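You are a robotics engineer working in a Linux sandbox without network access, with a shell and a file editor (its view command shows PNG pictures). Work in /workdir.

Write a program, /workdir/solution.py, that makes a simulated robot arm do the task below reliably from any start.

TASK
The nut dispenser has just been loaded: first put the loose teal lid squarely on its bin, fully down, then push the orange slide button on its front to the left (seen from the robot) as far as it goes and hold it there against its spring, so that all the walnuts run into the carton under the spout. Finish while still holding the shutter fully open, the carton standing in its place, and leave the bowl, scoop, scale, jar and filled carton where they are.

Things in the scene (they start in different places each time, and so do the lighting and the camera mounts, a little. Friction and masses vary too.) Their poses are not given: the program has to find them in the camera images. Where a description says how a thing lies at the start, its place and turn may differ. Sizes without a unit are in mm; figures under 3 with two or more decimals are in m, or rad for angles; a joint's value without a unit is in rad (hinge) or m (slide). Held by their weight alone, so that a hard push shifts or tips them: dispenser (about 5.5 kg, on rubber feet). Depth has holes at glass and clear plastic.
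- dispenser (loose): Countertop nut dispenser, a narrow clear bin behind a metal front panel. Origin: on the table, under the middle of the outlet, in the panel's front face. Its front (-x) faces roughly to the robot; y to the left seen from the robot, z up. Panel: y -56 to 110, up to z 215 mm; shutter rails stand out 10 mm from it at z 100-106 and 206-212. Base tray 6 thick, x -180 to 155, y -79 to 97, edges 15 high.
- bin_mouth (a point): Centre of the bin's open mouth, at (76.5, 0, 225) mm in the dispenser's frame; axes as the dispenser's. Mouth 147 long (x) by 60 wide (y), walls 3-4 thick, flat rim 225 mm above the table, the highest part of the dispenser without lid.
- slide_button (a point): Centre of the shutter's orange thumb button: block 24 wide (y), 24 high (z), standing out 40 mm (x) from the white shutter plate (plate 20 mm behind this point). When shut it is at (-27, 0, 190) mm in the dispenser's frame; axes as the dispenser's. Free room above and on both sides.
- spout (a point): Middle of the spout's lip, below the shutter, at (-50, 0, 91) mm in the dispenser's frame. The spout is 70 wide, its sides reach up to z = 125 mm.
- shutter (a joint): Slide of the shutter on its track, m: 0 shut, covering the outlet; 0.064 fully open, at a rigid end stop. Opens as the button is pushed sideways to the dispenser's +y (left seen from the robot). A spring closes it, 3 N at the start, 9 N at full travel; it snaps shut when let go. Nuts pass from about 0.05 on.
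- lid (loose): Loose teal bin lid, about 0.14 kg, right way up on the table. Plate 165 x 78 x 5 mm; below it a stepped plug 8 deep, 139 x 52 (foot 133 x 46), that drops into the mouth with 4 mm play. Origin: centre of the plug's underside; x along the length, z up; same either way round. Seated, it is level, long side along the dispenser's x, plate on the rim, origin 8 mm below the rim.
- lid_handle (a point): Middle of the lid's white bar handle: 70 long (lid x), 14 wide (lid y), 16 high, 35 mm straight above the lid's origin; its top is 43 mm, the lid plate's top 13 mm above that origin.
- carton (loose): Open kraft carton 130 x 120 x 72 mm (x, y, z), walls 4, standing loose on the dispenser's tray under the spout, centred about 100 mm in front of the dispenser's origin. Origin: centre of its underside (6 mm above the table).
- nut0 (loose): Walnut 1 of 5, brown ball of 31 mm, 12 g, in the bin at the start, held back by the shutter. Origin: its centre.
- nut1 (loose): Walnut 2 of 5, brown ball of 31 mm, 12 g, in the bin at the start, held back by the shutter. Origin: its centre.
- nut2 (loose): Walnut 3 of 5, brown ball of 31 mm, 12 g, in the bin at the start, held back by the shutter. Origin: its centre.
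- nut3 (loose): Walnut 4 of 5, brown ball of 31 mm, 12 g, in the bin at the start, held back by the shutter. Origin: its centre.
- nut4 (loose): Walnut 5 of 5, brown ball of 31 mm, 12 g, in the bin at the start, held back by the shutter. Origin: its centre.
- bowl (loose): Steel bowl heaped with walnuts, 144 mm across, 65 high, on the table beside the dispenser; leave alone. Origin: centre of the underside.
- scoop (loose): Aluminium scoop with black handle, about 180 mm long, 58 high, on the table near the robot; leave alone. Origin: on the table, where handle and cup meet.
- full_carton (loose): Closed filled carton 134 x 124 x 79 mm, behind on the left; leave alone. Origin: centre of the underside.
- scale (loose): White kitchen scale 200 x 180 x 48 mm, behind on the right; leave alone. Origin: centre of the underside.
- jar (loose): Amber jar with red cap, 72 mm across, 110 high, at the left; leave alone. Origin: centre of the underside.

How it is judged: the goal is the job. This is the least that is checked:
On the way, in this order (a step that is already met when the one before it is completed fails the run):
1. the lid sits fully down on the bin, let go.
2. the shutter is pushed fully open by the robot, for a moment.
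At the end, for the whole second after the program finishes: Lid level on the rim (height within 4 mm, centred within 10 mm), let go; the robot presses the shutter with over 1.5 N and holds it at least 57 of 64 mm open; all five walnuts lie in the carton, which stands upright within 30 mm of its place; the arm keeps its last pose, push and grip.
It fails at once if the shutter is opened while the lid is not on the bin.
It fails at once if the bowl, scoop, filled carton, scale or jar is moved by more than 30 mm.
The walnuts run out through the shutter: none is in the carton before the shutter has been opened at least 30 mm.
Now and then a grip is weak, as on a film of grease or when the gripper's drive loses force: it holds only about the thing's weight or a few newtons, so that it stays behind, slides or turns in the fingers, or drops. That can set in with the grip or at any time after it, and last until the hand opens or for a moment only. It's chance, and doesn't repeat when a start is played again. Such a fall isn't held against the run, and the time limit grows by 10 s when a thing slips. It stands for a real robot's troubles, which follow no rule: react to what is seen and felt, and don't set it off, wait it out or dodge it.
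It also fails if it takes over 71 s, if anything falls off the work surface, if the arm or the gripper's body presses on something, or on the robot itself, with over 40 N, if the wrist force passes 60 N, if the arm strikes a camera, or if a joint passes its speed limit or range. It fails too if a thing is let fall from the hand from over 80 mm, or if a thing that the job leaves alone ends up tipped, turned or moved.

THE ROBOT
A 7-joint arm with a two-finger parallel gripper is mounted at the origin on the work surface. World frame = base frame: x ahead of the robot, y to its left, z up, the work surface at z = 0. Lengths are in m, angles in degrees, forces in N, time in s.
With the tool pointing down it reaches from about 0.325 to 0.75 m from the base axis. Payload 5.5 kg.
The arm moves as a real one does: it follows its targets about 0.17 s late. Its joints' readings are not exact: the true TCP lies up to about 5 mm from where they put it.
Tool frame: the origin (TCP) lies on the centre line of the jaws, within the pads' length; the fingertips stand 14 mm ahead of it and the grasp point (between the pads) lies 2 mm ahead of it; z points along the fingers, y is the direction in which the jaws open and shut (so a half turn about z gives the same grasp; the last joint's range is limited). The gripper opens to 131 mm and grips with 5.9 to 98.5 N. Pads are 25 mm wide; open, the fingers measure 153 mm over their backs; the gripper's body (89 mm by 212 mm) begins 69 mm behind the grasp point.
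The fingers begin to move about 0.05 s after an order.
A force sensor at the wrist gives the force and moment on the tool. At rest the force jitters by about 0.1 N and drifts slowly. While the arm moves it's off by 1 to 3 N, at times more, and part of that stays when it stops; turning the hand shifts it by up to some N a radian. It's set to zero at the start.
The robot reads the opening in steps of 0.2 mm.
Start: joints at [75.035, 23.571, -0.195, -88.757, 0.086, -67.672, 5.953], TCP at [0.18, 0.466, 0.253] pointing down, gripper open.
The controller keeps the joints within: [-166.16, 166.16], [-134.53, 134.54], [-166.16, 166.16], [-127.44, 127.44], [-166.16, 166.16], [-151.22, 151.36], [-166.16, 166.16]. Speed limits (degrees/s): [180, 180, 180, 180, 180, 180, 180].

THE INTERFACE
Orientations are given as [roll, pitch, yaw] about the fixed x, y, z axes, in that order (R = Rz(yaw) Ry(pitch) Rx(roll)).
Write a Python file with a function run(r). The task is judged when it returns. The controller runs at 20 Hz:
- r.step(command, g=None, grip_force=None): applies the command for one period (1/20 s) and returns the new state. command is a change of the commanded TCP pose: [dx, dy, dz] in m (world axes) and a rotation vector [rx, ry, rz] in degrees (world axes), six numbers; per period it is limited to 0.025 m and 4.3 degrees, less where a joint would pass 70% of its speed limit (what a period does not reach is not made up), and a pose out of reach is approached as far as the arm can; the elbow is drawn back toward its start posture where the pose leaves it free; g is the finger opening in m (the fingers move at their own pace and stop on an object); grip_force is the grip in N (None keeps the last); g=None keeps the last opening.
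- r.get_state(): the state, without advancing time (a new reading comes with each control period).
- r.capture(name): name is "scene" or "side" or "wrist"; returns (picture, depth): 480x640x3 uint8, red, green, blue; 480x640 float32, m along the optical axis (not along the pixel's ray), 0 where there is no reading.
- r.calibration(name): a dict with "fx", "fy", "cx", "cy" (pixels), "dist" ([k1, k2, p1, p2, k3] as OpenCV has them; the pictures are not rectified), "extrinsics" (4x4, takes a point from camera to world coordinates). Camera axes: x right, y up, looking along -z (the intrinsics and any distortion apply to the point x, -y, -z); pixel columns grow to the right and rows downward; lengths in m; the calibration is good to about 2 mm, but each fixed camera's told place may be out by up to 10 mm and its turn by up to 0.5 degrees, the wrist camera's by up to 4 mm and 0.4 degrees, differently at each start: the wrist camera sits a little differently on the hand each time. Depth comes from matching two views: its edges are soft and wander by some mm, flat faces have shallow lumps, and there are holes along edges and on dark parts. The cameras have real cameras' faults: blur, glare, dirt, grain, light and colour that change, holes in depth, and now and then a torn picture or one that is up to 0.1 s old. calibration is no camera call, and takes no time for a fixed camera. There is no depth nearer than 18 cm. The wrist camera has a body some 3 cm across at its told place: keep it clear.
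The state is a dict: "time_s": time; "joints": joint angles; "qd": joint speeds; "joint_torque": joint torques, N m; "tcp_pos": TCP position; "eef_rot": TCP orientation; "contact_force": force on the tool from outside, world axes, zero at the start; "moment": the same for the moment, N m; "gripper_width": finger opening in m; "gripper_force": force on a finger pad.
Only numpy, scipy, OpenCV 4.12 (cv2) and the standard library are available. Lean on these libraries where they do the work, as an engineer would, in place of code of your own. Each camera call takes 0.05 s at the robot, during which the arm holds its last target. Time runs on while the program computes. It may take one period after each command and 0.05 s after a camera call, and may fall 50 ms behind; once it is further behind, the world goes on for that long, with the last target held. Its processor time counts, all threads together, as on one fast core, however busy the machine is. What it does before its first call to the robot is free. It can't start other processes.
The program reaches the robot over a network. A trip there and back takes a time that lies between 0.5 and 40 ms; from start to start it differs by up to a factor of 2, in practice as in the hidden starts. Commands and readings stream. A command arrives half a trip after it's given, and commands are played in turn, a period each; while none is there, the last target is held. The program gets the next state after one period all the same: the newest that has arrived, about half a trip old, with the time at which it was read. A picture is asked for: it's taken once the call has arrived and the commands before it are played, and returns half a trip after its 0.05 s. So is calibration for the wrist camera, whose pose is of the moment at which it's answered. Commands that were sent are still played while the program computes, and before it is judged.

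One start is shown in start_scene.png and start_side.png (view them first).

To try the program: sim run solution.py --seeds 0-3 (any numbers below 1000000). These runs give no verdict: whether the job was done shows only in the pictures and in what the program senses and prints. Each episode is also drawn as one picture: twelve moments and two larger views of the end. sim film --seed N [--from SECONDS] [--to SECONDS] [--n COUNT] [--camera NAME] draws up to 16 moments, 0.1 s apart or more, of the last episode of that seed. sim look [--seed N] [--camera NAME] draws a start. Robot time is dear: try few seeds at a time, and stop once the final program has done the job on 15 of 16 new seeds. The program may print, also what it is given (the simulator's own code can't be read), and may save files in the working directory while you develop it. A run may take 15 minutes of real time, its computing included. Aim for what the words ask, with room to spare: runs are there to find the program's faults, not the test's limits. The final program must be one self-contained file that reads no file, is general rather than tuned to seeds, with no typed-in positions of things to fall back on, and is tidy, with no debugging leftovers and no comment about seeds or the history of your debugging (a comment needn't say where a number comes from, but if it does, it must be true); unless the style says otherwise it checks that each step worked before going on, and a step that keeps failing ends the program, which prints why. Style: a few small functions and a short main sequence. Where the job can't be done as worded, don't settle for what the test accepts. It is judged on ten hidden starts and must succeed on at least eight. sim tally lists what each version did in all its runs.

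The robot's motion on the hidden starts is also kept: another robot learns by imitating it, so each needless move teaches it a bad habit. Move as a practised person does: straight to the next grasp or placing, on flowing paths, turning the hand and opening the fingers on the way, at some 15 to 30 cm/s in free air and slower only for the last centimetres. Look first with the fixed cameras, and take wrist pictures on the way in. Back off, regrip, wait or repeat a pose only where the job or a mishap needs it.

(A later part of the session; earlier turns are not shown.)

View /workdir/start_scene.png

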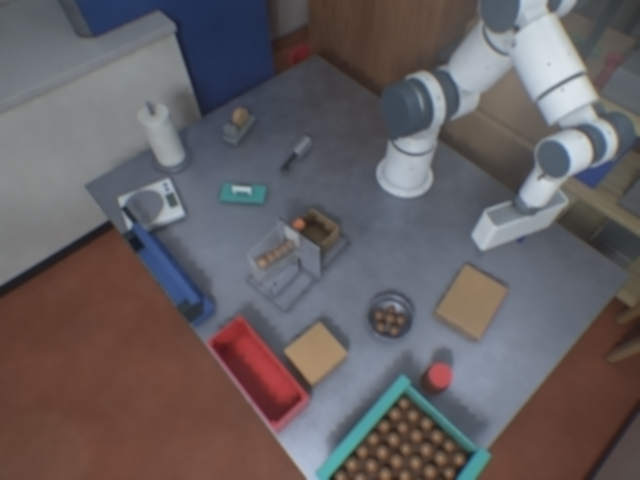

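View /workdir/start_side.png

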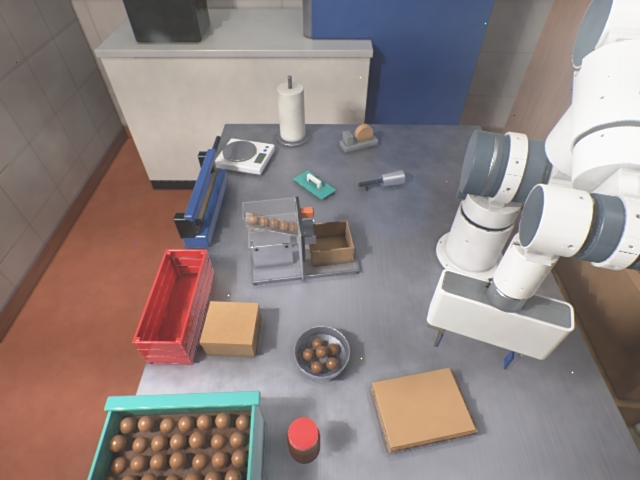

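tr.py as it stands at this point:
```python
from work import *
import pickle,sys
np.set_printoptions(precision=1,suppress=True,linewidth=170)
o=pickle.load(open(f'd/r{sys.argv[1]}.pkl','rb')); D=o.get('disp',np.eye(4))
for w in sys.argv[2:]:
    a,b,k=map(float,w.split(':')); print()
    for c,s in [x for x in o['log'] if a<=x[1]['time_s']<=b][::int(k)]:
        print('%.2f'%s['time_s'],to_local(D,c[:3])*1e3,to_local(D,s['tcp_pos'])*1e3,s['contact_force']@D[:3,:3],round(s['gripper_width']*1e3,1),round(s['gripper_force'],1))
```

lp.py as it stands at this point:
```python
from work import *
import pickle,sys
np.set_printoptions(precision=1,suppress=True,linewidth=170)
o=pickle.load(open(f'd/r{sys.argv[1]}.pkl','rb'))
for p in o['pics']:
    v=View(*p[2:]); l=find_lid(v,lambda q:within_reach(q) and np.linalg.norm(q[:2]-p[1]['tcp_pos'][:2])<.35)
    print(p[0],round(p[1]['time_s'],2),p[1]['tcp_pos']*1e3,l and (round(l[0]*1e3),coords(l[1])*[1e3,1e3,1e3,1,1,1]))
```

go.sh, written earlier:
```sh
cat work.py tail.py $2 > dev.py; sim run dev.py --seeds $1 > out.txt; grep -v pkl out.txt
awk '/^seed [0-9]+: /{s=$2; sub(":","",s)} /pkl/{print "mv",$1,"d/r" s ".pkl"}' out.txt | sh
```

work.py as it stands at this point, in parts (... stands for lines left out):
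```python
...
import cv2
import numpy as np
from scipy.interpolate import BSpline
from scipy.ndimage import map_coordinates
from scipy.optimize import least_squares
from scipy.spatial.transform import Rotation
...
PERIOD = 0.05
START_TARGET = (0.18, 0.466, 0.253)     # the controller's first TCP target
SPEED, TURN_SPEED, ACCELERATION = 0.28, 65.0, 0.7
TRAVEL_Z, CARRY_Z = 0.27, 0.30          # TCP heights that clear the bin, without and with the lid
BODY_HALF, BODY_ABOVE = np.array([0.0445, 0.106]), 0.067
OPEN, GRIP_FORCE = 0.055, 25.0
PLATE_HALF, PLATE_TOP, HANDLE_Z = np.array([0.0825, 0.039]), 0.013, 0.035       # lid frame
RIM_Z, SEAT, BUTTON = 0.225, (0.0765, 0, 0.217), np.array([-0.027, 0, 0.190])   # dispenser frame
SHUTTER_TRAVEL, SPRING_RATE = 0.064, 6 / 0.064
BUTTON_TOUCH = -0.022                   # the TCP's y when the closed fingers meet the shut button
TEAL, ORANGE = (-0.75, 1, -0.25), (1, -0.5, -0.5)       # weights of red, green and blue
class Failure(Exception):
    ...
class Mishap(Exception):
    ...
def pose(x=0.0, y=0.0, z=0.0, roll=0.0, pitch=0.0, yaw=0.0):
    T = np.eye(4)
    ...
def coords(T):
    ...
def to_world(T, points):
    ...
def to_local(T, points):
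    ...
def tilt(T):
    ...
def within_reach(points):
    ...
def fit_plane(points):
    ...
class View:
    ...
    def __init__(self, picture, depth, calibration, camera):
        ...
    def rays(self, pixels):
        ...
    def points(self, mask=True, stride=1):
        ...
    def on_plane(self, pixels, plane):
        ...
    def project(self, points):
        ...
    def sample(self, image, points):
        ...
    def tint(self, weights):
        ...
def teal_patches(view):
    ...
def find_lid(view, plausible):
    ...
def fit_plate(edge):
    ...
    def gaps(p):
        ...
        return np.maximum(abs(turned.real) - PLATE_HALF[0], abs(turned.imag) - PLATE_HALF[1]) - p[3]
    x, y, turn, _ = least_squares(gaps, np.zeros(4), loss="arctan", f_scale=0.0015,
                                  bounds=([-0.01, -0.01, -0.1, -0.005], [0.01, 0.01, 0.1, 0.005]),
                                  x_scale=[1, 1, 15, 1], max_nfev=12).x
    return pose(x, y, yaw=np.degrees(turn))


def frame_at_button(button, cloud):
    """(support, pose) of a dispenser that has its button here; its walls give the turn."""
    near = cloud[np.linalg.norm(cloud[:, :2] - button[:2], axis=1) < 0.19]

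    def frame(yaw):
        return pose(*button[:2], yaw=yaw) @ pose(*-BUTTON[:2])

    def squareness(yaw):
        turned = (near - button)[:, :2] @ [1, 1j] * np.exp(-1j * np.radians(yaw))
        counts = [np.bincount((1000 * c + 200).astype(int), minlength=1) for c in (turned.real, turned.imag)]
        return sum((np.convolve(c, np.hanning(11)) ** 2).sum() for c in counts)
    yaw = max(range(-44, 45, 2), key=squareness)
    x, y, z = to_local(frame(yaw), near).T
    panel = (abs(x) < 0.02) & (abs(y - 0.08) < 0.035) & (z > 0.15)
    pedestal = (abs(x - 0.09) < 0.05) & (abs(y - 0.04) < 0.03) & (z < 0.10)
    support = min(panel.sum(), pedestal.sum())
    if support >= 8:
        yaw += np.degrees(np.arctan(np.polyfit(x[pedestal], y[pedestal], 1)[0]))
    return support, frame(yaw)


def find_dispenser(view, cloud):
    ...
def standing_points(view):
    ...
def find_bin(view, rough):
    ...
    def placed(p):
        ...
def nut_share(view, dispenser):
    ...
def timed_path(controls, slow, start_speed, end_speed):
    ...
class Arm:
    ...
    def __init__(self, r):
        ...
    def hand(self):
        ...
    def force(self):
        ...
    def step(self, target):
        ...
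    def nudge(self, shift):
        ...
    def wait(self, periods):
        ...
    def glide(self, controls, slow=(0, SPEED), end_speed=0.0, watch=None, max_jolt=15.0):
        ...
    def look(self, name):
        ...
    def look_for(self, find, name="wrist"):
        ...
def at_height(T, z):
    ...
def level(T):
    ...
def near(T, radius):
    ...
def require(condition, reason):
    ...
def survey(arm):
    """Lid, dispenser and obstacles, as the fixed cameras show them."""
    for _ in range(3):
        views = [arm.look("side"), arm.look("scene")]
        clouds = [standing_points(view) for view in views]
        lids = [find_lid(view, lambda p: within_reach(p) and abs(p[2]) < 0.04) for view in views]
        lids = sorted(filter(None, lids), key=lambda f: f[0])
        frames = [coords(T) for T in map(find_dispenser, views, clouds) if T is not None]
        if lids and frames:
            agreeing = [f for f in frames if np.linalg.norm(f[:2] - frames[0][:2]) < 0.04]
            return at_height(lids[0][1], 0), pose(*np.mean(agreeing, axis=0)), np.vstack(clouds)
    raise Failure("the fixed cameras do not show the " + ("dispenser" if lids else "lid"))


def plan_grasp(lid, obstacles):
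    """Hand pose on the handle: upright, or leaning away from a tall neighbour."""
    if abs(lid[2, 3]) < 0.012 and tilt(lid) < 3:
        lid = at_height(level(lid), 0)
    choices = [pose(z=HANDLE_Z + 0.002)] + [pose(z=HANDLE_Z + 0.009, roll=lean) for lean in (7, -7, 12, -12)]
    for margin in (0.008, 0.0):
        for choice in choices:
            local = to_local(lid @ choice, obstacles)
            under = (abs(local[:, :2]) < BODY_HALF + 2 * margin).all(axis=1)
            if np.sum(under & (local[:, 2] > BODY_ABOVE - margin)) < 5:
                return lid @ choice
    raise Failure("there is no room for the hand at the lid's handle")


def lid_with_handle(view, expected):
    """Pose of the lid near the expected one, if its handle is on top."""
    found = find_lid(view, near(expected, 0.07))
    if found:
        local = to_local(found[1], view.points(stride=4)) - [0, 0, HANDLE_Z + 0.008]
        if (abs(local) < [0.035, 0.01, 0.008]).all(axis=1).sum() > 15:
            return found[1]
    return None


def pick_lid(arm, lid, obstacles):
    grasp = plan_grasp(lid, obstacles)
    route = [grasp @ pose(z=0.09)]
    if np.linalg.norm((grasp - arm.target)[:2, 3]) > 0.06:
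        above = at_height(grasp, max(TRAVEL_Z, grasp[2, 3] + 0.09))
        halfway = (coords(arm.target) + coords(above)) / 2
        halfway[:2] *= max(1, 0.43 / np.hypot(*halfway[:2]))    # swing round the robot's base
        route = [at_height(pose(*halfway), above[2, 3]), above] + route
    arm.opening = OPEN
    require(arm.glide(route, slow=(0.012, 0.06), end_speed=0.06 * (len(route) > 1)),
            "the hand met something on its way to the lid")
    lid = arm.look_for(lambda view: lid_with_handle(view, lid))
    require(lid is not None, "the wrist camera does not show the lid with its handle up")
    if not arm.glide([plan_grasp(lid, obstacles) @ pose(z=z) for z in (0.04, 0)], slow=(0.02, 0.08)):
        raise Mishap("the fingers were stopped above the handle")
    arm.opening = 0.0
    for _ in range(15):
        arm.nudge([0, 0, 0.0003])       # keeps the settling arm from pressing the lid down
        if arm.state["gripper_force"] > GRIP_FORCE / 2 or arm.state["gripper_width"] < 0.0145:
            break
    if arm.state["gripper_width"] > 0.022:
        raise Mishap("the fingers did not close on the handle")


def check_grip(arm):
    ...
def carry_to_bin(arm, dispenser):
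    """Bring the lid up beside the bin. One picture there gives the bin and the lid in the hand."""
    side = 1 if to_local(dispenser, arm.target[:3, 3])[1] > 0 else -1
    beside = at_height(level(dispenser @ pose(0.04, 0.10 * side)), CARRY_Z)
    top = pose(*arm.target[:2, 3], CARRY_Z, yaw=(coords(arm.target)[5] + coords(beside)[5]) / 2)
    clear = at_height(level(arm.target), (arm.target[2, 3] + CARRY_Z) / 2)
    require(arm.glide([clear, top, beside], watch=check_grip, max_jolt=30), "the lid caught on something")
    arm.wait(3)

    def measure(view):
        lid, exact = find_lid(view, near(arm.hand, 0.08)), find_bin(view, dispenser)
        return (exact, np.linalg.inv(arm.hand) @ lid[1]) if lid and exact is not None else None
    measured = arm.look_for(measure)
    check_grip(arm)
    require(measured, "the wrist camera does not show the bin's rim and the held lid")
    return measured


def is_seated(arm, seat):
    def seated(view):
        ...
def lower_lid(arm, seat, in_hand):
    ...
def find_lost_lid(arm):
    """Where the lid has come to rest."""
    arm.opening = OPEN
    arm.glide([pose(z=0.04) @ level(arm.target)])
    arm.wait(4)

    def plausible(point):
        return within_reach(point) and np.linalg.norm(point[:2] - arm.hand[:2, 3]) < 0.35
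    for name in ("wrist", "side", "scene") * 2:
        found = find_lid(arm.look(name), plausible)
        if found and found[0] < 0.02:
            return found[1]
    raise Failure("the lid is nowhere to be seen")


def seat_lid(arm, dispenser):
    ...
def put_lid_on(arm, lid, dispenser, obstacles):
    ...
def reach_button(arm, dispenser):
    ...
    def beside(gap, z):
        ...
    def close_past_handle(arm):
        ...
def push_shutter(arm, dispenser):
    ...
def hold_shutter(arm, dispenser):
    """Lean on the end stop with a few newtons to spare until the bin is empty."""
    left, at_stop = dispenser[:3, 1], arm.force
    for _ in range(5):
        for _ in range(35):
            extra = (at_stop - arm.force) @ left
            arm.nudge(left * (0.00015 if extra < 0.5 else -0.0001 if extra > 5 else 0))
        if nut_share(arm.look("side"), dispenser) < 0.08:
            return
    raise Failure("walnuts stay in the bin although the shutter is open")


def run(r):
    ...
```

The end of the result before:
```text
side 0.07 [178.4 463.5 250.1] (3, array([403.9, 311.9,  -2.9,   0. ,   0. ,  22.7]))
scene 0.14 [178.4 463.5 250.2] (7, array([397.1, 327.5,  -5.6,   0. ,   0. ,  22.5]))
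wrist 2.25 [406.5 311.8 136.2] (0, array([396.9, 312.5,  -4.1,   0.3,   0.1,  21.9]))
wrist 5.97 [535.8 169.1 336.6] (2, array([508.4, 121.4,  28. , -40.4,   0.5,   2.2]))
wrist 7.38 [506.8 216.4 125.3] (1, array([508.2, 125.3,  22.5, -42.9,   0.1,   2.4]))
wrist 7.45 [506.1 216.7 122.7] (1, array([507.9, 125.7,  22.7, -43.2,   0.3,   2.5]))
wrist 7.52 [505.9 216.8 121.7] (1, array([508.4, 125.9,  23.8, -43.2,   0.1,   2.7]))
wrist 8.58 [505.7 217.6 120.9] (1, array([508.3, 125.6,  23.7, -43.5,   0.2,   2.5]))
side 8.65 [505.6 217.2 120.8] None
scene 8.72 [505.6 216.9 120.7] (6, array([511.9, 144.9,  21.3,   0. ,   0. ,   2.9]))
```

```bash
cd /workdir; python3 - <<'E'
s=open('work.py').read()
def rep(a,b):
    global s
    assert a in s,a
    s=s.replace(a,b)
rep('''            return at_height(lids[0][1], 0), pose(*np.mean(agreeing, axis=0)), np.vstack(clouds)
''','''            dispenser = pose(*np.mean(agreeing, axis=0))
            clear_bin = np.mgrid[0:0.153:24j, -0.034:0.034:11j, 0.11:RIM_Z:6j].reshape(3, -1).T
            return at_height(lids[0][1], 0), dispenser, np.vstack([*clouds, to_world(dispenser, clear_bin)])
''')
rep('''    choices = [pose(z=HANDLE_Z + 0.002)] + [pose(z=HANDLE_Z + 0.009, roll=lean) for lean in (7, -7, 12, -12)]
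''','''    choices = [pose(z=HANDLE_Z + 0.002)]
    choices += [pose(z=HANDLE_Z + 0.004, roll=side * lean) @ pose(z=0.005)
                for lean in (7, 13, 20, 27) for side in (1, -1)]
''')
a=s.index("def lid_with_handle"); b=s.index("def pick_lid")
s=s[:a]+'''def lid_with_handle(view, expected):
    """Pose of the lid near the expected one, if its handle is on top."""
    found = find_lid(view, near(expected, 0.07))
    return found[1] if found and shows_handle(view, found[1]) else None


'''+s[b:]
rep('''def frame_at_button''','''def shows_handle(view, lid):
    from_top = to_local(lid, view.points(stride=3)) - [0, 0, HANDLE_Z + 0.008]
    return (abs(from_top) < [0.035, 0.01, 0.012]).all(axis=1).sum() > 15


def frame_at_button''')
rep('''        found = find_lid(arm.look(name), plausible)
        if found and found[0] < 0.02:
''','''        view = arm.look(name)
        found = find_lid(view, plausible)
        if found and found[0] < 0.02:
            require(name != "wrist" or shows_handle(view, found[1]), "the lid has landed upside down")
''')
rep("clear = at_height(level(arm.target), (arm","clear = at_height(arm.target, (arm")
rep("0.10 * side","0.11 * side")
rep('if arm.state["gripper_width"] > 0.022:','if arm.state["gripper_width"] > 0.024:')
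open('work.py','w').write(s)
E
sed -i 's/>.27:/>.235:/' f3.py; sh go.sh 14,17,13 f3.py
```

```text
seed 14: ran (24.89 s, 0.11 s of it while the program computed)
  peaks (forces smoothed over 0.04 s; joint_speed as a share of its limit): {'wrist_N': 24.15, 'joint_speed': 0.32}
  printed:
    pick_lid 0.1-3.4 dF 2.2
    At 5.0 s the lid slipped out of the fingers.
    pick_lid 5.7-8.7 dF 2.7
       fit [-4.83 -9.5  -0.25  1.05] [1.   1.   1.   0.96] [ 0.08 -0.05  0.03 -0.03] 19
       inhand [  0.19  -0.9  -37.84   0.15  -0.04   0.11]
    carry_to_bin 8.7-11.4 dF 4.9
       seated? [-0.17  0.4  -0.6  -0.07 -0.2  -0.07]
    lower_lid 11.4-14.6 dF 4.2
       seated? [-0.07  0.39 -0.22  0.02 -0.05  0.01]
    reach_button 14.8-16.4 dF 2.4
       stop at 64.1 mm, 12.8 N
    push_shutter 16.4-18.4 dF 13.6
    hold_shutter 18.4-20.2 dF 13.9
    Done: the lid is on, the shutter is held open and the bin looks empty.
seed 17: ran (24.12 s, 0.14 s of it while the program computed)
  peaks (forces smoothed over 0.04 s; joint_speed as a share of its limit): {'wrist_N': 20.4, 'joint_speed': 0.25}
  printed:
    pick_lid 0.1-3.4 dF 4.0
    At 5.0 s the lid slipped out of the fingers.
    pick_lid 5.8-8.7 dF 2.9
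       fit [  0.76 -11.09  -0.41  -0.6 ] [1.   1.   1.   0.92] [-0.02 -0.02  0.02  0.1 ] 16
       inhand [ -1.19   0.06 -36.09  -0.33   0.06   0.15]
    carry_to_bin 8.7-11.3 dF 3.2
    lower_lid 11.3-13.8 dF 11.4
       seated? [-0.07  0.36 -0.61 -0.25  0.04 -0.12]
    reach_button 14.0-15.6 dF 2.5
       stop at 64.6 mm, 14.1 N
    push_shutter 15.6-17.6 dF 14.8
    hold_shutter 17.6-19.4 dF 7.6
    Done: the lid is on, the shutter is held open and the bin looks empty.
seed 13: ran (25.99 s, 0.1 s of it while the program computed)
  peaks (forces smoothed over 0.04 s; joint_speed as a share of its limit): {'wrist_N': 15.8, 'joint_speed': 0.24}
  printed:
    pick_lid 0.1-5.3 dF 5.3
    At 6.9 s the lid slipped out of the fingers.
    pick_lid 7.7-10.5 dF 2.8
       fit [  8.7  -14.28  -0.77  -2.45] [1. 1. 1. 1.] [-0.02 -0.   -0.03 -0.02] 20
       inhand [  0.22  -1.96 -36.98  -0.18  -0.23  -0.14]
    carry_to_bin 10.5-13.2 dF 3.6
    lower_lid 13.2-15.7 dF 7.1
       seated? [ 0.03  0.35 -0.04  0.06  0.25  0.02]
    reach_button 15.9-17.4 dF 2.5
       stop at 65.7 mm, 12.5 N
    push_shutter 17.4-19.4 dF 15.0
    hold_shutter 19.4-21.2 dF 3.7
    Done: the lid is on, the shutter is held open and the bin looks empty.
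seed 13 drawn, picture: /workdir/pics/film_40_13.png
seed 14 drawn, picture: /workdir/pics/film_40_14.png
seed 17 drawn, picture: /workdir/pics/film_40_17.png
3 run
```

```bash
cd /workdir; python3 tr.py 14 13:15:2 18.2:21.3:3; python3 lp.py 14 | sed -n 3,5p; python3 lp.py 17 | sed -n 3,5p
python3 - <<'E'
import pickle,cv2,numpy as np
t=[pickle.load(open(f'/workdir/d/r{i}.pkl','rb'))['top'][:380,140:500,::-1] for i in (3,10,13,14,17)]
cv2.imwrite('/workdir/a.png',np.hstack([cv2.convertScaleAbs(a,alpha=1.4) for a in t]))
E
sh go.sh 0 f3.py; python3 lp.py 0 | sed -n 3,5p
```

View /workdir/a.png

```text

13.02 [ 76.3   1.  258.4] [ 76.9   2.3 260.6] [-0.2  0.8 -1.5] 13.9 25.0
13.12 [ 76.3   1.  257.6] [ 76.8   2.  259. ] [-0.2  0.9 -1.4] 13.9 25.0
13.22 [ 76.3   1.  256.9] [ 76.6   1.2 257.9] [-0.1  0.7 -1.1] 13.9 25.0
13.32 [ 76.3   1.  256.4] [ 76.4   0.7 257.1] [-0.4  0.7 -1.2] 13.9 25.0
13.42 [ 76.3   1.  255.9] [ 76.2  -0.  256.6] [-0.5  0.8 -1.5] 13.9 25.0
13.52 [ 76.3   1.  255.4] [ 75.9  -0.6 256. ] [-0.3  0.5 -1.1] 13.9 25.0
13.62 [ 76.3   1.  254.9] [ 75.8  -0.9 255.5] [-0.2  0.2 -1.2] 13.9 25.0
13.72 [ 76.3   1.  254.4] [ 76.2   0.3 254.7] [ 0.2  0.3 -1.4] 13.9 25.0
13.82 [ 76.3   1.  253.9] [ 76.4   0.5 254.5] [-0.8  0.5  2.2] 13.9 25.0
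13.92 [ 76.3   1.  253.4] [ 76.7   0.5 254. ] [-0.1 -0.3  2.1] 13.9 25.0
14.02 [ 76.3   1.  252.9] [ 76.7   0.5 253.4] [-0.1 -0.5  2.5] 13.9 25.0
14.12 [ 76.3   1.  252.4] [ 76.7   0.8 252.8] [ 0.1 -0.6  2.3] 13.9 25.0
14.22 [ 76.3   1.  251.9] [ 76.6   1.  252.2] [ 0.2 -0.6  2.3] 13.9 25.0
14.32 [ 76.3   1.  251.4] [ 76.6   1.1 251.7] [ 0.1 -0.6  2.4] 13.9 25.0
14.42 [ 76.3   1.  250.9] [ 76.6   1.2 251.2] [ 0.2 -0.6  2.3] 13.9 25.0
14.52 [ 76.3   1.  250.4] [ 76.6   1.3 250.7] [-0.2 -0.7  2.2] 13.9 25.0
14.68 [ 76.3   1.  250.7] [ 76.6   1.3 250. ] [ 0.2 -0.5  2.4] 13.9 25.0
14.78 [ 76.3   1.  250.7] [ 76.4   2.  249.4] [ 0.1  0.8 -0.5] 24.9 0.0
14.95 [ 76.3   1.  254.1] [ 76.4   1.6 249.4] [-0.2  0.7  0.1] 39.4 0.0

18.20 [-34.   46.9 192.8] [-34.1  43.  190.4] [ 1.3 -9.9  0.6] 0.4 5.3
18.35 [-34.   48.1 192.8] [-34.2  43.1 190.4] [  2.1 -13.   -1.4] 0.4 6.6
18.50 [-34.   48.2 192.8] [-34.2  43.2 190.5] [  3.  -15.7  -3.3] 0.4 7.9
18.65 [-34.   48.2 192.8] [-34.2  43.2 190.5] [  3.5 -16.2  -4.8] 0.4 8.1
18.80 [-34.   48.2 192.8] [-34.2  43.2 190.5] [  4.  -16.7  -5.8] 0.4 8.3
18.95 [-34.   48.2 192.8] [-34.2  43.2 190.6] [  4.6 -16.6  -6.4] 0.4 8.2
19.10 [-34.   48.2 192.8] [-34.3  43.2 190.6] [  5.  -16.9  -7.4] 0.4 8.3
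19.25 [-34.   48.2 192.8] [-34.3  43.2 190.6] [  5.4 -16.9  -8.3] 0.4 8.3
19.40 [-34.   48.2 192.8] [-34.3  43.2 190.6] [  5.9 -17.   -8.9] 0.4 8.4
19.55 [-34.   48.2 192.8] [-34.3  43.2 190.6] [  6.2 -17.2  -9.6] 0.4 8.4
19.70 [-34.   48.2 192.8] [-34.3  43.2 190.6] [  6.8 -17.1 -10.3] 0.4 8.4
19.85 [-34.   48.2 192.8] [-34.3  43.2 190.6] [  7.3 -17.6 -10.8] 0.4 8.5
20.00 [-34.   48.2 192.8] [-34.3  43.2 190.6] [  7.6 -17.4 -11.7] 0.4 8.5
20.22 [-34.   48.2 192.8] [-34.3  43.2 190.7] [  7.9 -17.7 -12.3] 0.4 8.6
20.37 [-34.   48.2 192.8] [-34.4  43.2 190.7] [  8.2 -17.6 -12.6] 0.4 8.6
20.52 [-34.   48.2 192.8] [-34.4  43.2 190.7] [  8.4 -17.7 -13. ] 0.4 8.6
20.67 [-34.   48.2 192.8] [-34.4  43.4 190.7] [  8.1 -16.5 -12.3] 0.4 7.9
20.82 [-34.   48.2 192.8] [-34.6  43.8 190.6] [  7.2 -16.  -11.5] 0.4 7.8
20.97 [-34.   48.2 192.8] [-34.6  43.8 190.7] [  7.4 -16.  -12.1] 0.4 7.9
21.12 [-34.   48.2 192.8] [-34.6  43.8 190.7] [  7.9 -16.1 -12.6] 0.4 7.9
wrist 2.27 [406.5 311.8 136.2] (0, array([396.9, 312.5,  -4.1,   0.3,  -0. ,  21.9]))
wrist 5.73 [485.5 224.7 331.4] (1, array([388.1, 359.3,   1.1,   0.4,   0.1, -11.3]))
wrist 7.55 [390.1 361.  136.2] (0, array([386.3, 359.5,  -3.9,   0.1,  -0.2, -11.2]))
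wrist 2.34 [391.1 250.9 135.8] (0, array([394.7, 253.8,  -2.6,  -0.1,   0.1,  19.4]))
wrist 5.8 [493.7 179.  332.1] (9, array([396.5, 294.6,   2.6,  -0.5,   0.3,  -5. ]))
wrist 7.57 [398.3 295.8 135.7] (0, array([394.7, 296. ,  -2.6,  -0.3,   0.2,  -4.8]))
seed 0: ran (26.9 s, 0.11 s of it while the program computed)
  peaks (forces smoothed over 0.04 s; joint_speed as a share of its limit): {'wrist_N': 16.23, 'joint_speed': 0.28}
  printed:
    pick_lid 0.1-3.8 dF 8.6
    At 5.3 s the lid slipped out of the fingers.
    pick_lid 6.1-8.6 dF 3.0
    At 9.0 s the lid slipped out of the fingers.
    pick_lid 9.9-12.2 dF 1.9
       fit [ 1.12 -5.72  0.56 -1.57] [1. 1. 1. 1.] [-0.01 -0.04 -0.01  0.02] 20
       inhand [ -1.4   15.8  -41.1   26.59  -0.07   0.11]
    carry_to_bin 12.2-14.1 dF 3.8
    lower_lid 14.1-16.3 dF 5.6
       seated? [ 0.48  0.77  1.82  0.02 -0.06 -0.26]
    reach_button 16.5-18.3 dF 2.3
       stop at 64.2 mm, 12.5 N
    push_shutter 18.3-20.3 dF 12.8
    hold_shutter 20.3-22.1 dF 3.8
    Done: the lid is on, the shutter is held open and the bin looks empty.
seed 0 drawn, picture: /workdir/pics/film_41_0.png
1 run
wrist 2.66 [535.1 262.3 135.5] (0, array([536.2, 257.6,  -5. ,   0.1,   0.2,  11.1]))
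wrist 6.08 [598.1 159.6 335.4] (1, array([550.3, 188. ,   0.5,   0.4,   0.1,   3.5]))
wrist 7.48 [550.  220.2 132.7] (0, array([549.2, 188.4,  -2.8,   0.2,   0. ,   3.6]))
```

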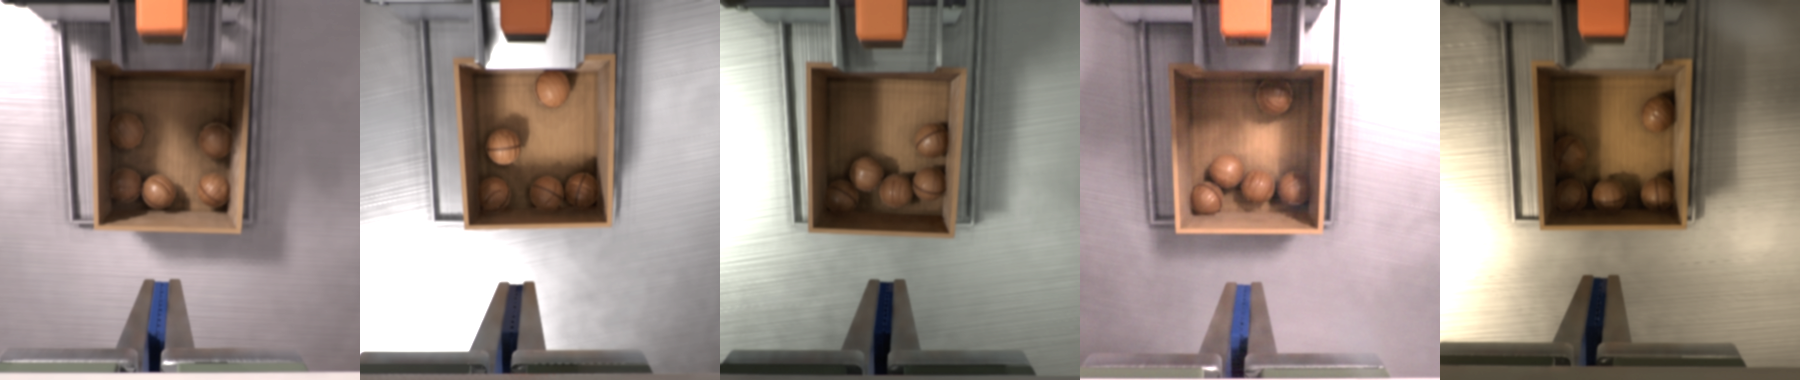

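```bash
cd /workdir; python3 - <<'E'
s=open('work.py').read()
a='''    left, at_stop = dispenser[:3, 1], arm.force
'''
assert a in s
if "no pull up or down" not in s:
    s=s.replace(a,a+'''    arm.step(at_height(arm.target, arm.hand[2, 3]))     # no pull up or down on the button
''')
open('work.py','w').write(s)
E
grep -v '#DBG' work.py > solution.py; sh go.sh 14; python3 - <<'E'
import pickle,subprocess
m=pickle.load(open('/workdir/d/r14.pkl','rb'))['marks'][-1]
subprocess.run(f'cd /workdir; python3 tr.py 14 {m[1]-.2}:{m[2]+1}:5',shell=True)
E
cat solution.py
```

```text
seed 14: ran (18.47 s, 0.09 s of it while the program computed)
  peaks (forces smoothed over 0.04 s; joint_speed as a share of its limit): {'wrist_N': 15.87, 'joint_speed': 0.23}
  printed:
    pick_lid 0.1-3.4 dF 2.2
       fit [-4.84 -9.52 -0.31  1.04] [1.   1.   1.   0.88] [ 0.05 -0.08 -0.03 -0.06] 18
       inhand [  0.21  -0.93 -37.65   0.03  -0.01   0.05]
    carry_to_bin 3.4-5.9 dF 13.4
    lower_lid 5.9-8.2 dF 9.7
       seated? [-0.04  0.35 -0.35  0.09  0.02 -0.08]
    reach_button 8.4-10.0 dF 2.1
       stop at 64.1 mm, 12.9 N
    push_shutter 10.0-11.9 dF 13.3
    hold_shutter 11.9-13.8 dF 8.4
    Done: the lid is on, the shutter is held open and the bin looks empty.
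seed 14 drawn, picture: /workdir/pics/film_42_14.png
1 run

11.73 [-34.   46.5 192.7] [-34.2  42.8 190.6] [ 1.4 -9.2  0. ] 0.4 4.8
11.98 [-34.   47.7 190.7] [-34.3  43.1 190.7] [  1.9 -14.6  -1.5] 0.4 7.4
12.23 [-34.   47.7 190.7] [-34.2  43.1 190.5] [ -0.2 -13.9   6.3] 0.4 7.5
12.48 [-34.   47.7 190.7] [-34.2  43.1 190.5] [ -0.5 -13.8   6.2] 0.4 7.3
12.73 [-34.   47.7 190.7] [-34.2  43.1 190.5] [ -0.3 -13.7   5.5] 0.4 7.3
12.98 [-34.   47.7 190.7] [-34.2  43.1 190.6] [  0.  -13.4   5.2] 0.4 7.2
13.23 [-34.   47.7 190.7] [-34.2  43.1 190.6] [  0.2 -13.9   4.7] 0.4 7.3
13.48 [-34.   47.7 190.7] [-34.2  43.1 190.6] [  0.4 -13.7   4.2] 0.4 7.3
13.80 [-34.   47.7 190.7] [-34.2  43.1 190.6] [  0.6 -14.2   4. ] 0.4 7.5
14.05 [-34.   47.7 190.7] [-34.2  43.1 190.6] [  0.9 -13.7   3.8] 0.4 7.3
14.30 [-34.   47.7 190.7] [-34.2  43.1 190.6] [  1.1 -13.4   3.7] 0.4 7.1
14.55 [-34.   47.7 190.7] [-34.2  43.1 190.6] [  1.2 -13.7   3.1] 0.4 7.3
"""Put the lid on the nut dispenser, then push its shutter open and hold it.

Poses are 4x4 matrices. The "hand" frame is the tool frame turned over, so that its z points up
like that of the lid and of the dispenser. Lengths are in m, angles in degrees, forces in N.
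"""
import cv2
import numpy as np
from scipy.interpolate import BSpline
from scipy.ndimage import map_coordinates
from scipy.optimize import least_squares
from scipy.spatial.transform import Rotation

cv2.setNumThreads(1)

PERIOD = 0.05
START_TARGET = (0.18, 0.466, 0.253)     # the controller's first TCP target
SPEED, TURN_SPEED, ACCELERATION = 0.28, 65.0, 0.7
TRAVEL_Z, CARRY_Z = 0.27, 0.30          # TCP heights that clear the bin, without and with the lid
BODY_HALF, BODY_ABOVE = np.array([0.0445, 0.106]), 0.067
OPEN, GRIP_FORCE = 0.055, 25.0

PLATE_HALF, PLATE_TOP, HANDLE_Z = np.array([0.0825, 0.039]), 0.013, 0.035       # lid frame
RIM_Z, SEAT, BUTTON = 0.225, (0.0765, 0, 0.217), np.array([-0.027, 0, 0.190])   # dispenser frame
SHUTTER_TRAVEL, SPRING_RATE = 0.064, 6 / 0.064
BUTTON_TOUCH = -0.022                   # the TCP's y when the closed fingers meet the shut button
TEAL, ORANGE = (-0.75, 1, -0.25), (1, -0.5, -0.5)       # weights of red, green and blue


class Failure(Exception):
    """A step failed in a way that ends the job."""


class Mishap(Exception):
    """The lid did not get where it should; it has to be picked up again."""


# ---------------------------------------------------------------- geometry

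def pose(x=0.0, y=0.0, z=0.0, roll=0.0, pitch=0.0, yaw=0.0):
    T = np.eye(4)
    T[:3, :3] = Rotation.from_euler("xyz", [roll, pitch, yaw], degrees=True).as_matrix()
    T[:3, 3] = x, y, z
    return T


def coords(T):
    """Inverse of pose()."""
    return np.r_[T[:3, 3], Rotation.from_matrix(T[:3, :3]).as_euler("xyz", degrees=True)]


def to_world(T, points):
    return points @ T[:3, :3].T + T[:3, 3]


def to_local(T, points):
    return (points - T[:3, 3]) @ T[:3, :3]


def tilt(T):
    return np.degrees(np.arccos(min(T[2, 2], 1.0)))


def within_reach(points):
    return (points[..., 0] > 0) & (np.linalg.norm(points[..., :2], axis=-1) < 0.8)


def fit_plane(points):
    """A frame on the plane through most of the points: z up, x towards the world's x."""
    kept = points
    for _ in range(4):
        centre = kept.mean(axis=0)
        normal = np.linalg.eigh(np.cov(kept.T))[1][:, 0]
        off = abs((points - centre) @ normal)
        kept = points[off <= 2.5 * np.median(off)]
    nx, ny, nz = normal * np.sign(normal[2])
    return pose(*centre, *np.degrees([-np.arcsin(ny), np.arctan2(nx, nz)]))


# ---------------------------------------------------------------- seeing

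class View:
    """One colour and depth picture with the pose of its camera."""

    def __init__(self, picture, depth, calibration, camera):
        self.rgb, self.depth, self.camera = cv2.GaussianBlur(picture, (3, 3), 0), depth, camera
        c = calibration
        self.matrix = np.array([[c["fx"], 0, c["cx"]], [0, c["fy"], c["cy"]], [0, 0, 1]])
        self.distortion = np.array(c["dist"], float)

    def rays(self, pixels):
        if not len(pixels):
            return np.zeros((0, 3))
        xy = cv2.undistortPoints(pixels.astype(float)[:, None], self.matrix, self.distortion)[:, 0]
        return np.c_[xy[:, 0], -xy[:, 1], -np.ones(len(xy))] @ self.camera[:3, :3].T

    def points(self, mask=True, stride=1):
        """World points of the masked pixels that have depth."""
        v, u = stride * np.array(np.nonzero((mask & (self.depth > 0))[::stride, ::stride]))
        return self.camera[:3, 3] + self.rays(np.c_[u, v]) * self.depth[v, u, None]

    def on_plane(self, pixels, plane):
        """Where the pixels' rays meet a frame's xy plane, in that frame."""
        rays, eye = self.rays(pixels) @ plane[:3, :3], to_local(plane, self.camera[:3, 3])
        return eye[:2] - rays[:, :2] * eye[2] / rays[:, 2:]

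    def project(self, points):
        local = to_local(self.camera, points.reshape(-1, 3)) * [1, -1, -1]
        return cv2.projectPoints(local, np.zeros(3), np.zeros(3), self.matrix, self.distortion)[0][:, 0]

    def sample(self, image, points):
        values = map_coordinates(image, self.project(points).T[::-1], order=1, mode="nearest")
        return values.reshape(points.shape[:-1])

    def tint(self, weights):
        """How strongly each pixel leans to a colour, whatever its brightness."""
        rgb = self.rgb.astype(np.float32) + 10
        red, green, blue = cv2.split(rgb)
        return cv2.transform(rgb, np.float32([weights])) / cv2.max(cv2.max(red, green), blue)


def teal_patches(view):
    """Outline pixels and inner points of the teal patches, from pale (glare) to strong."""
    teal = view.tint(TEAL)
    for level in (0.07, 0.10, 0.14, 0.19, 0.25):
        mask = (teal > level).astype(np.uint8)
        for outline in cv2.findContours(mask, cv2.RETR_EXTERNAL, cv2.CHAIN_APPROX_NONE)[0]:
            area = cv2.contourArea(outline)
            if area > 250:
                inside = cv2.drawContours(np.zeros_like(mask), [outline], 0, 1, -1) & mask
                points = view.points(inside > 0, stride=int(np.sqrt(area / 250)))
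                if len(points) > 40:
                    yield outline[:, 0], points


def find_lid(view, plausible):
    """(misfit, pose) of the most lid-like patch at a plausible place, or None."""
    found = []
    for outline, points in teal_patches(view):
        centre = np.median(points, axis=0)
        if not plausible(centre):
            continue
        distance = np.linalg.norm(centre - view.camera[:3, 3])
        plane = fit_plane(points) if distance < 0.6 else pose(*centre)   # far depth shows no tilt
        edge = view.on_plane(outline, plane)
        middle, (length, width), yaw = cv2.minAreaRect(edge.astype(np.float32))
        if length < width:
            length, width, yaw = width, length, yaw + 90
        lid = plane @ pose(*middle, yaw=(yaw + 90) % 180 - 90)
        short = 2 * PLATE_HALF[0] - length
        if distance < 0.33 and 0 < short < 0.08:        # from close by, the hand hides one end
            lid = lid @ pose(x=-np.sign(lid[:3, 0] @ view.camera[:3, 1]) * short / 2)
            short *= 0.05
        found.append((abs(short) + abs(2 * PLATE_HALF[1] - width), lid, outline))
    misfit, lid, outline = min(found, key=lambda f: f[0], default=(1.0, None, None))
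    if misfit > 0.035:
        return None
    return misfit, lid @ fit_plate(view.on_plane(outline, lid)) @ pose(z=-PLATE_TOP)


def fit_plate(edge):
    """The small shift and turn that lay the plate's rectangle on the edge points."""
    def gaps(p):
        turned = (edge @ [1, 1j] - complex(p[0], p[1])) * np.exp(-1j * p[2])
        return np.maximum(abs(turned.real) - PLATE_HALF[0], abs(turned.imag) - PLATE_HALF[1]) - p[3]
    x, y, turn, _ = least_squares(gaps, np.zeros(4), loss="arctan", f_scale=0.0015,
                                  bounds=([-0.01, -0.01, -0.1, -0.005], [0.01, 0.01, 0.1, 0.005]),
                                  x_scale=[1, 1, 15, 1], max_nfev=12).x
    return pose(x, y, yaw=np.degrees(turn))


def shows_handle(view, lid):
    from_top = to_local(lid, view.points(stride=3)) - [0, 0, HANDLE_Z + 0.008]
    return (abs(from_top) < [0.035, 0.01, 0.012]).all(axis=1).sum() > 15


def frame_at_button(button, cloud):
    """(support, pose) of a dispenser that has its button here; its walls give the turn."""
    near = cloud[np.linalg.norm(cloud[:, :2] - button[:2], axis=1) < 0.19]

    def frame(yaw):
        return pose(*button[:2], yaw=yaw) @ pose(*-BUTTON[:2])

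    def squareness(yaw):
        turned = (near - button)[:, :2] @ [1, 1j] * np.exp(-1j * np.radians(yaw))
        counts = [np.bincount((1000 * c + 200).astype(int), minlength=1) for c in (turned.real, turned.imag)]
        return sum((np.convolve(c, np.hanning(11)) ** 2).sum() for c in counts)
    yaw = max(range(-44, 45, 2), key=squareness)
    x, y, z = to_local(frame(yaw), near).T
    panel = (abs(x) < 0.02) & (abs(y - 0.08) < 0.035) & (z > 0.15)
    pedestal = (abs(x - 0.09) < 0.05) & (abs(y - 0.04) < 0.03) & (z < 0.10)
    support = min(panel.sum(), pedestal.sum())
    if support >= 8:
        yaw += np.degrees(np.arctan(np.polyfit(x[pedestal], y[pedestal], 1)[0]))
    return support, frame(yaw)


def find_dispenser(view, cloud):
    """Rough dispenser pose from a fixed camera, or None."""
    orange = (view.tint(ORANGE) > 0.25) & (view.depth > 0)
    points = view.points(orange)
    orange[orange] = (abs(points[:, 2] - 0.195) < 0.025) & within_reach(points)
    _, labels, stats, _ = cv2.connectedComponentsWithStats(orange.astype(np.uint8))
    found = [frame_at_button(np.median(view.points(labels == label), axis=0), cloud)
             for label in 1 + np.flatnonzero(stats[1:, cv2.CC_STAT_AREA] > 20)]
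    support, frame = max(found, key=lambda f: f[0], default=(0, None))
    return frame if support >= 8 else None


def standing_points(view):
    """Points of what stands on the table, with heights counted from the table as seen."""
    cloud = view.points(stride=2)
    cloud = cloud[within_reach(cloud)]
    cloud[:, 2] -= np.median(cloud[abs(cloud[:, 2]) < 0.03, 2])
    return cloud[(cloud[:, 2] > 0.035) & (cloud[:, 2] < RIM_Z)]


def find_bin(view, rough):
    """Exact dispenser pose from beside the bin, or None: its clear walls are a sharp hole in the depth."""
    cloud = view.points(stride=8)
    cloud = cloud[abs(cloud[:, 2]) < 0.02]
    if len(cloud) < 100:
        return None
    table = fit_plane(cloud)
    rough = table @ pose(*to_local(table, rough[:3, 3])[:2], yaw=coords(rough)[5])
    side = np.sign(to_local(rough, view.camera[:3, 3])[1])
    edges = [((0.012, -0.034), (0.145, -0.034), (0, 1)),    # from, to, direction into the hole
             ((0.040, 0.030), (0.130, 0.030), (0, 1)),
             ((0.153, -0.026), (0.153, 0.026), (-1, 0)),
             ((0.000, -0.026), (0.000, 0.026), (1, 0))]
    rim = np.array([np.linspace((*a, RIM_Z), (*b, RIM_Z), 24) for a, b, _ in edges]) * [1, side, 1]
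    inward = np.array([[(*d, 0)] for _, _, d in edges]) * [1, side, 1]

    hole = cv2.medianBlur((view.depth == 0).astype(np.uint8), 3)
    inside = cv2.distanceTransform(hole, cv2.DIST_L2, 3) - cv2.distanceTransform(1 - hole, cv2.DIST_L2, 3)
    inside -= hole + 0.5        # pixels inside the walls' outline, which the hole exceeds by one
    shifts = np.mgrid[-8:9, -8:9, 0:1].reshape(3, -1).T * 0.003
    dark, lit = (view.sample(inside, to_world(rough, shifts[:, None, None] + rim[:, ::4] + d * inward))
                 for d in (0.0025, -0.0025))
    shift = shifts[np.argmax((np.clip(dark, -2, 2) - np.clip(lit, -2, 2)).sum(axis=(1, 2)))]

    def placed(p):
        return rough @ pose(*p[:3], yaw=p[3])
    fit = least_squares(lambda p: view.sample(inside, to_world(placed(p), rim)).ravel(), [*shift, 0],
                        loss="cauchy", x_scale=[0.001, 0.001, 0.001, 1], max_nfev=20)
    matched = (abs(fit.fun) < 1.5).reshape(len(edges), -1).mean(axis=1)
    if matched.min() < 0.4 or abs(fit.x[2]) > 0.006:
        return None
    x, y, z, yaw = fit.x
    return placed([x, y, z / 2 + 0.001, yaw])       # the mean of outline and table reads 1 mm low


def nut_share(view, dispenser):
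    """How much of the walnuts' row, on the bin's sloping chute, looks brown."""
    x, up = np.mgrid[0.03:0.14:0.003, -0.006:0.010:0.003]
    chute = to_world(dispenser, np.stack([x, 0 * x, 0.132 + 0.42 * x + up], axis=-1))
    return np.mean(view.sample(view.tint(ORANGE), chute) > 0.15)


# ---------------------------------------------------------------- moving

def timed_path(controls, slow, start_speed, end_speed):
    """One pose per period along the spline of the controls; slow = (last distance, its speed)."""
    controls = np.array([coords(T) for T in controls])
    order = min(2, len(controls) - 1)
    knots = np.r_[[0] * order, np.linspace(0, 1, len(controls) - order + 1), [1] * order]
    path = BSpline(knots, controls, order)(np.linspace(0, 1, 200))
    steps = np.diff(path, axis=0)
    ds = np.maximum(np.linalg.norm(steps[:, :3], axis=1),
                    np.linalg.norm(steps[:, 3:], axis=1) * SPEED / TURN_SPEED) + 1e-9
    s = np.r_[0, np.cumsum(ds)]
    bend = np.linalg.norm(np.diff(steps[:, :3] / ds[:, None], axis=0), axis=1) / ds[1:]
    square = np.r_[start_speed ** 2, ACCELERATION / (bend + 1e-9), end_speed ** 2]
    square = np.minimum(square, np.where(s[-1] - s < slow[0], slow[1], SPEED) ** 2)
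    speed = np.sqrt((square + 2 * ACCELERATION * abs(s - s[:, None])).min(axis=1))
    t = np.r_[0, np.cumsum(2 * ds / (speed[1:] + speed[:-1]))]
    ticks = np.linspace(0, t[-1], int(np.ceil(t[-1] / PERIOD)) + 1)[1:]
    return np.transpose([np.interp(ticks, t, column) for column in path.T])


class Arm:
    """The robot, with its commanded pose and its cameras."""

    def __init__(self, r):
        self.r, self.state = r, r.get_state()
        self.target = pose(*START_TARGET, yaw=self.state["eef_rot"][2])
        self.speed, self.opening = 0.0, None
        self.calibration = {name: r.calibration(name) for name in ("scene", "side", "wrist")}
        self.eye = np.linalg.inv(self.hand) @ self.calibration["wrist"]["extrinsics"]

    @property
    def hand(self):
        return pose(*self.state["tcp_pos"], *self.state["eef_rot"]) @ pose(roll=180)

    @property
    def force(self):
        return np.array(self.state["contact_force"])

    def step(self, target):
        turn = Rotation.from_matrix(target[:3, :3] @ self.target[:3, :3].T).as_rotvec(degrees=True)
        self.state = self.r.step(np.r_[target[:3, 3] - self.target[:3, 3], turn], self.opening, GRIP_FORCE)
        self.target, self.speed = target, 0.0

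    def nudge(self, shift):
        self.step(pose(*shift) @ self.target)

    def wait(self, periods):
        for _ in range(periods):
            self.step(self.target)

    def glide(self, controls, slow=(0, SPEED), end_speed=0.0, watch=None, max_jolt=15.0):
        """Move to the last control pose, rounding off the others. False if stopped by a collision."""
        forces = [self.force]
        for point in timed_path([self.target, *controls], slow, self.speed, end_speed):
            self.step(pose(*point))
            if watch:
                watch(self)
            forces = forces[-10:] + [self.force]
            lead = self.target[:3, 3] - self.hand[:3, 3]
            if (forces[0] - forces[-1]) @ lead > max_jolt * np.linalg.norm(lead) > max_jolt * 0.003:
                self.step(self.hand)
                return False
        self.speed = end_speed
        return True

    def look(self, name):
        picture, depth = self.r.capture(name)
        self.state = self.r.get_state()
        calibration = self.calibration[name]
        camera = self.hand @ self.eye if name == "wrist" else np.array(calibration["extrinsics"])
        return View(picture, depth, calibration, camera)

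    def look_for(self, find, name="wrist"):
        """What find() makes of a picture; a picture that shows nothing is taken again."""
        for _ in range(3):
            found = find(self.look(name))
            if found is not None:
                return found
        return None


def at_height(T, z):
    return pose(z=z - T[2, 3]) @ T


def level(T):
    x, y, z, _, _, yaw = coords(T)
    return pose(x, y, z, yaw=yaw)


def near(T, radius):
    return lambda point: np.linalg.norm(point - T[:3, 3]) < radius


def require(condition, reason):
    if not condition:
        raise Failure(reason)


# ---------------------------------------------------------------- the job

def survey(arm):
    """Lid, dispenser and obstacles, as the fixed cameras show them."""
    for _ in range(3):
        views = [arm.look("side"), arm.look("scene")]
        clouds = [standing_points(view) for view in views]
        lids = [find_lid(view, lambda p: within_reach(p) and abs(p[2]) < 0.04) for view in views]
        lids = sorted(filter(None, lids), key=lambda f: f[0])
        frames = [coords(T) for T in map(find_dispenser, views, clouds) if T is not None]
        if lids and frames:
            agreeing = [f for f in frames if np.linalg.norm(f[:2] - frames[0][:2]) < 0.04]
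            dispenser = pose(*np.mean(agreeing, axis=0))
            clear_bin = np.mgrid[0:0.153:24j, -0.034:0.034:11j, 0.11:RIM_Z:6j].reshape(3, -1).T
            return at_height(lids[0][1], 0), dispenser, np.vstack([*clouds, to_world(dispenser, clear_bin)])
    raise Failure("the fixed cameras do not show the " + ("dispenser" if lids else "lid"))


def plan_grasp(lid, obstacles):
    """Hand pose on the handle: upright, or leaning away from a tall neighbour."""
    if abs(lid[2, 3]) < 0.012 and tilt(lid) < 3:
        lid = at_height(level(lid), 0)
    choices = [pose(z=HANDLE_Z + 0.002)]
    choices += [pose(z=HANDLE_Z + 0.004, roll=side * lean) @ pose(z=0.005)
                for lean in (7, 13, 20, 27) for side in (1, -1)]
    for margin in (0.008, 0.0):
        for choice in choices:
            local = to_local(lid @ choice, obstacles)
            under = (abs(local[:, :2]) < BODY_HALF + 2 * margin).all(axis=1)
            if np.sum(under & (local[:, 2] > BODY_ABOVE - margin)) < 5:
                return lid @ choice
    raise Failure("there is no room for the hand at the lid's handle")


def lid_with_handle(view, expected):
    """Pose of the lid near the expected one, if its handle is on top."""
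    found = find_lid(view, near(expected, 0.07))
    return found[1] if found and shows_handle(view, found[1]) else None


def pick_lid(arm, lid, obstacles):
    grasp = plan_grasp(lid, obstacles)
    route = [grasp @ pose(z=0.09)]
    if np.linalg.norm((grasp - arm.target)[:2, 3]) > 0.06:
        above = at_height(grasp, max(TRAVEL_Z, grasp[2, 3] + 0.09))
        halfway = (coords(arm.target) + coords(above)) / 2
        halfway[:2] *= max(1, 0.43 / np.hypot(*halfway[:2]))    # swing round the robot's base
        route = [at_height(pose(*halfway), above[2, 3]), above] + route
    arm.opening = OPEN
    require(arm.glide(route, slow=(0.012, 0.06), end_speed=0.06 * (len(route) > 1)),
            "the hand met something on its way to the lid")
    lid = arm.look_for(lambda view: lid_with_handle(view, lid))
    require(lid is not None, "the wrist camera does not show the lid with its handle up")
    if not arm.glide([plan_grasp(lid, obstacles) @ pose(z=z) for z in (0.04, 0)], slow=(0.02, 0.08)):
        raise Mishap("the fingers were stopped above the handle")
    arm.opening = 0.0
    for _ in range(15):
        arm.nudge([0, 0, 0.0003])       # keeps the settling arm from pressing the lid down
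        if arm.state["gripper_force"] > GRIP_FORCE / 2 or arm.state["gripper_width"] < 0.0145:
            break
    if arm.state["gripper_width"] > 0.024:
        raise Mishap("the fingers did not close on the handle")


def check_grip(arm):
    if arm.state["gripper_width"] < 0.009:
        raise Mishap("the lid slipped out of the fingers")


def carry_to_bin(arm, dispenser):
    """Bring the lid up beside the bin. One picture there gives the bin and the lid in the hand."""
    side = 1 if to_local(dispenser, arm.target[:3, 3])[1] > 0 else -1
    beside = at_height(level(dispenser @ pose(0.04, 0.11 * side)), CARRY_Z)
    top = pose(*arm.target[:2, 3], CARRY_Z, yaw=(coords(arm.target)[5] + coords(beside)[5]) / 2)
    clear = at_height(arm.target, (arm.target[2, 3] + CARRY_Z) / 2)
    require(arm.glide([clear, top, beside], watch=check_grip, max_jolt=30), "the lid caught on something")
    arm.wait(3)

    def measure(view):
        lid, exact = find_lid(view, near(arm.hand, 0.08)), find_bin(view, dispenser)
        return (exact, np.linalg.inv(arm.hand) @ lid[1]) if lid and exact is not None else None
    measured = arm.look_for(measure)
    check_grip(arm)
    require(measured, "the wrist camera does not show the bin's rim and the held lid")
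    return measured


def is_seated(arm, seat):
    def seated(view):
        found = find_lid(view, near(seat, 0.08))
        if found:
            off = np.linalg.inv(seat) @ found[1]
            if (abs(off[:3, 3]) < [0.007, 0.007, 0.0025]).all() and tilt(off) < 1.3:
                return True
        return None
    return bool(arm.look_for(seated))


def lower_lid(arm, seat, in_hand):
    """Lower the lid into the mouth until it is felt to rest. True if it is fully down."""
    goal = seat @ np.linalg.inv(in_hand)
    route = [at_height(goal, max(CARRY_Z, goal[2, 3] + 0.03)), pose(z=0.025) @ goal, pose(z=0.009) @ goal]
    if arm.glide(route, slow=(0.012, 0.04), end_speed=0.03, watch=check_grip, max_jolt=8):
        free = arm.force[2]
        for _ in range(60):
            height = arm.hand[2, 3] - goal[2, 3]
            if arm.force[2] - free > 4 or height < -0.004:
                break
            arm.nudge([0, 0, -np.clip(height / 0.6, 0.005, 0.03) * PERIOD])
            check_grip(arm)
        arm.step(at_height(arm.target, arm.hand[2, 3]))
        if abs(height) < 0.002:
            return True
    return is_seated(arm, seat)


def find_lost_lid(arm):
    """Where the lid has come to rest."""
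    arm.opening = OPEN
    arm.glide([pose(z=0.04) @ level(arm.target)])
    arm.wait(4)

    def plausible(point):
        return within_reach(point) and np.linalg.norm(point[:2] - arm.hand[:2, 3]) < 0.35
    for name in ("wrist", "side", "scene") * 2:
        view = arm.look(name)
        found = find_lid(view, plausible)
        if found and found[0] < 0.02:
            require(name != "wrist" or shows_handle(view, found[1]), "the lid has landed upside down")
            return found[1]
    raise Failure("the lid is nowhere to be seen")


def seat_lid(arm, dispenser):
    """Carry the held lid to the bin and let go of it there. Returns the dispenser's exact pose."""
    for _ in range(3):
        dispenser, in_hand = carry_to_bin(arm, dispenser)
        seat = dispenser @ pose(*SEAT)
        try:
            if not lower_lid(arm, seat, in_hand):
                print("The lid did not go fully down; lifting it again.")
                continue
        except Mishap as mishap:
            print(f"Over the bin, {mishap}.")
        arm.opening = 0.04
        arm.wait(3)
        if not is_seated(arm, seat):
            raise Mishap("the lid does not lie flat on the rim")
        camera_offset = (in_hand @ pose(z=HANDLE_Z))[1, 3]      # the handle was midway between the jaws
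        return dispenser @ pose(y=-camera_offset)
    raise Failure("the lid does not go into the bin's mouth")


def put_lid_on(arm, lid, dispenser, obstacles):
    for attempt in range(4):
        try:
            pick_lid(arm, find_lost_lid(arm) if attempt else lid, obstacles)
            return seat_lid(arm, dispenser)
        except Mishap as mishap:
            print(f"At {arm.state['time_s']:.1f} s {mishap}.")
    raise Failure("the lid could not be put on in four tries")


def reach_button(arm, dispenser):
    """Bring the fingers, closing on the way, down on the right of the button."""
    def beside(gap, z):
        return at_height(level(dispenser @ pose(BUTTON[0] - 0.007, BUTTON_TOUCH - gap, z)), z)

    def close_past_handle(arm):
        if to_local(dispenser, arm.hand[:3, 3])[0] < 0.025:
            arm.opening = 0.0
    push_z = BUTTON[2] + 0.003
    route = [at_height(level(arm.target), CARRY_Z), beside(0.018, CARRY_Z),
             beside(0.018, push_z), beside(0.008, push_z)]
    require(arm.glide(route, slow=(0.025, 0.08), end_speed=0.05, watch=close_past_handle),
            "the fingers met something on their way to the button")


def push_shutter(arm, dispenser):
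    """Push the button to the left until the force rises beyond the spring's: the end stop."""
    left = dispenser[:3, 1]
    free, beyond_spring = arm.force, []
    for _ in range(100):
        travel = to_local(dispenser, arm.hand[:3, 3])[1] - BUTTON_TOUCH
        push = (free - arm.force) @ left
        beyond_spring.append(push - SPRING_RATE * travel)
        if travel > SHUTTER_TRAVEL - 0.007 and beyond_spring[-1] > np.median(beyond_spring[-20:]) + 3:
            return
        require(push < 20, "the shutter is stuck before its end stop")
        require(travel < SHUTTER_TRAVEL + 0.012, "the fingers missed the button")
        arm.nudge(left * np.clip((SHUTTER_TRAVEL - travel) / 0.5, 0.008, 0.07) * PERIOD)
    raise Failure("the shutter's end stop was not felt")


def hold_shutter(arm, dispenser):
    """Lean on the end stop with a few newtons to spare until the bin is empty."""
    left, at_stop = dispenser[:3, 1], arm.force
    arm.step(at_height(arm.target, arm.hand[2, 3]))     # no pull up or down on the button
    for _ in range(5):
        for _ in range(35):
            extra = (at_stop - arm.force) @ left
            arm.nudge(left * (0.00015 if extra < 0.5 else -0.0001 if extra > 5 else 0))
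        if nut_share(arm.look("side"), dispenser) < 0.08:
            return
    raise Failure("walnuts stay in the bin although the shutter is open")


def run(r):
    arm = Arm(r)
    try:
        lid, dispenser, obstacles = survey(arm)
        dispenser = put_lid_on(arm, lid, dispenser, obstacles)
        reach_button(arm, dispenser)
        push_shutter(arm, dispenser)
        hold_shutter(arm, dispenser)
        print("Done: the lid is on, the shutter is held open and the bin looks empty.")
    except Failure as failure:
        print(f"Stopped: {failure}.")
```

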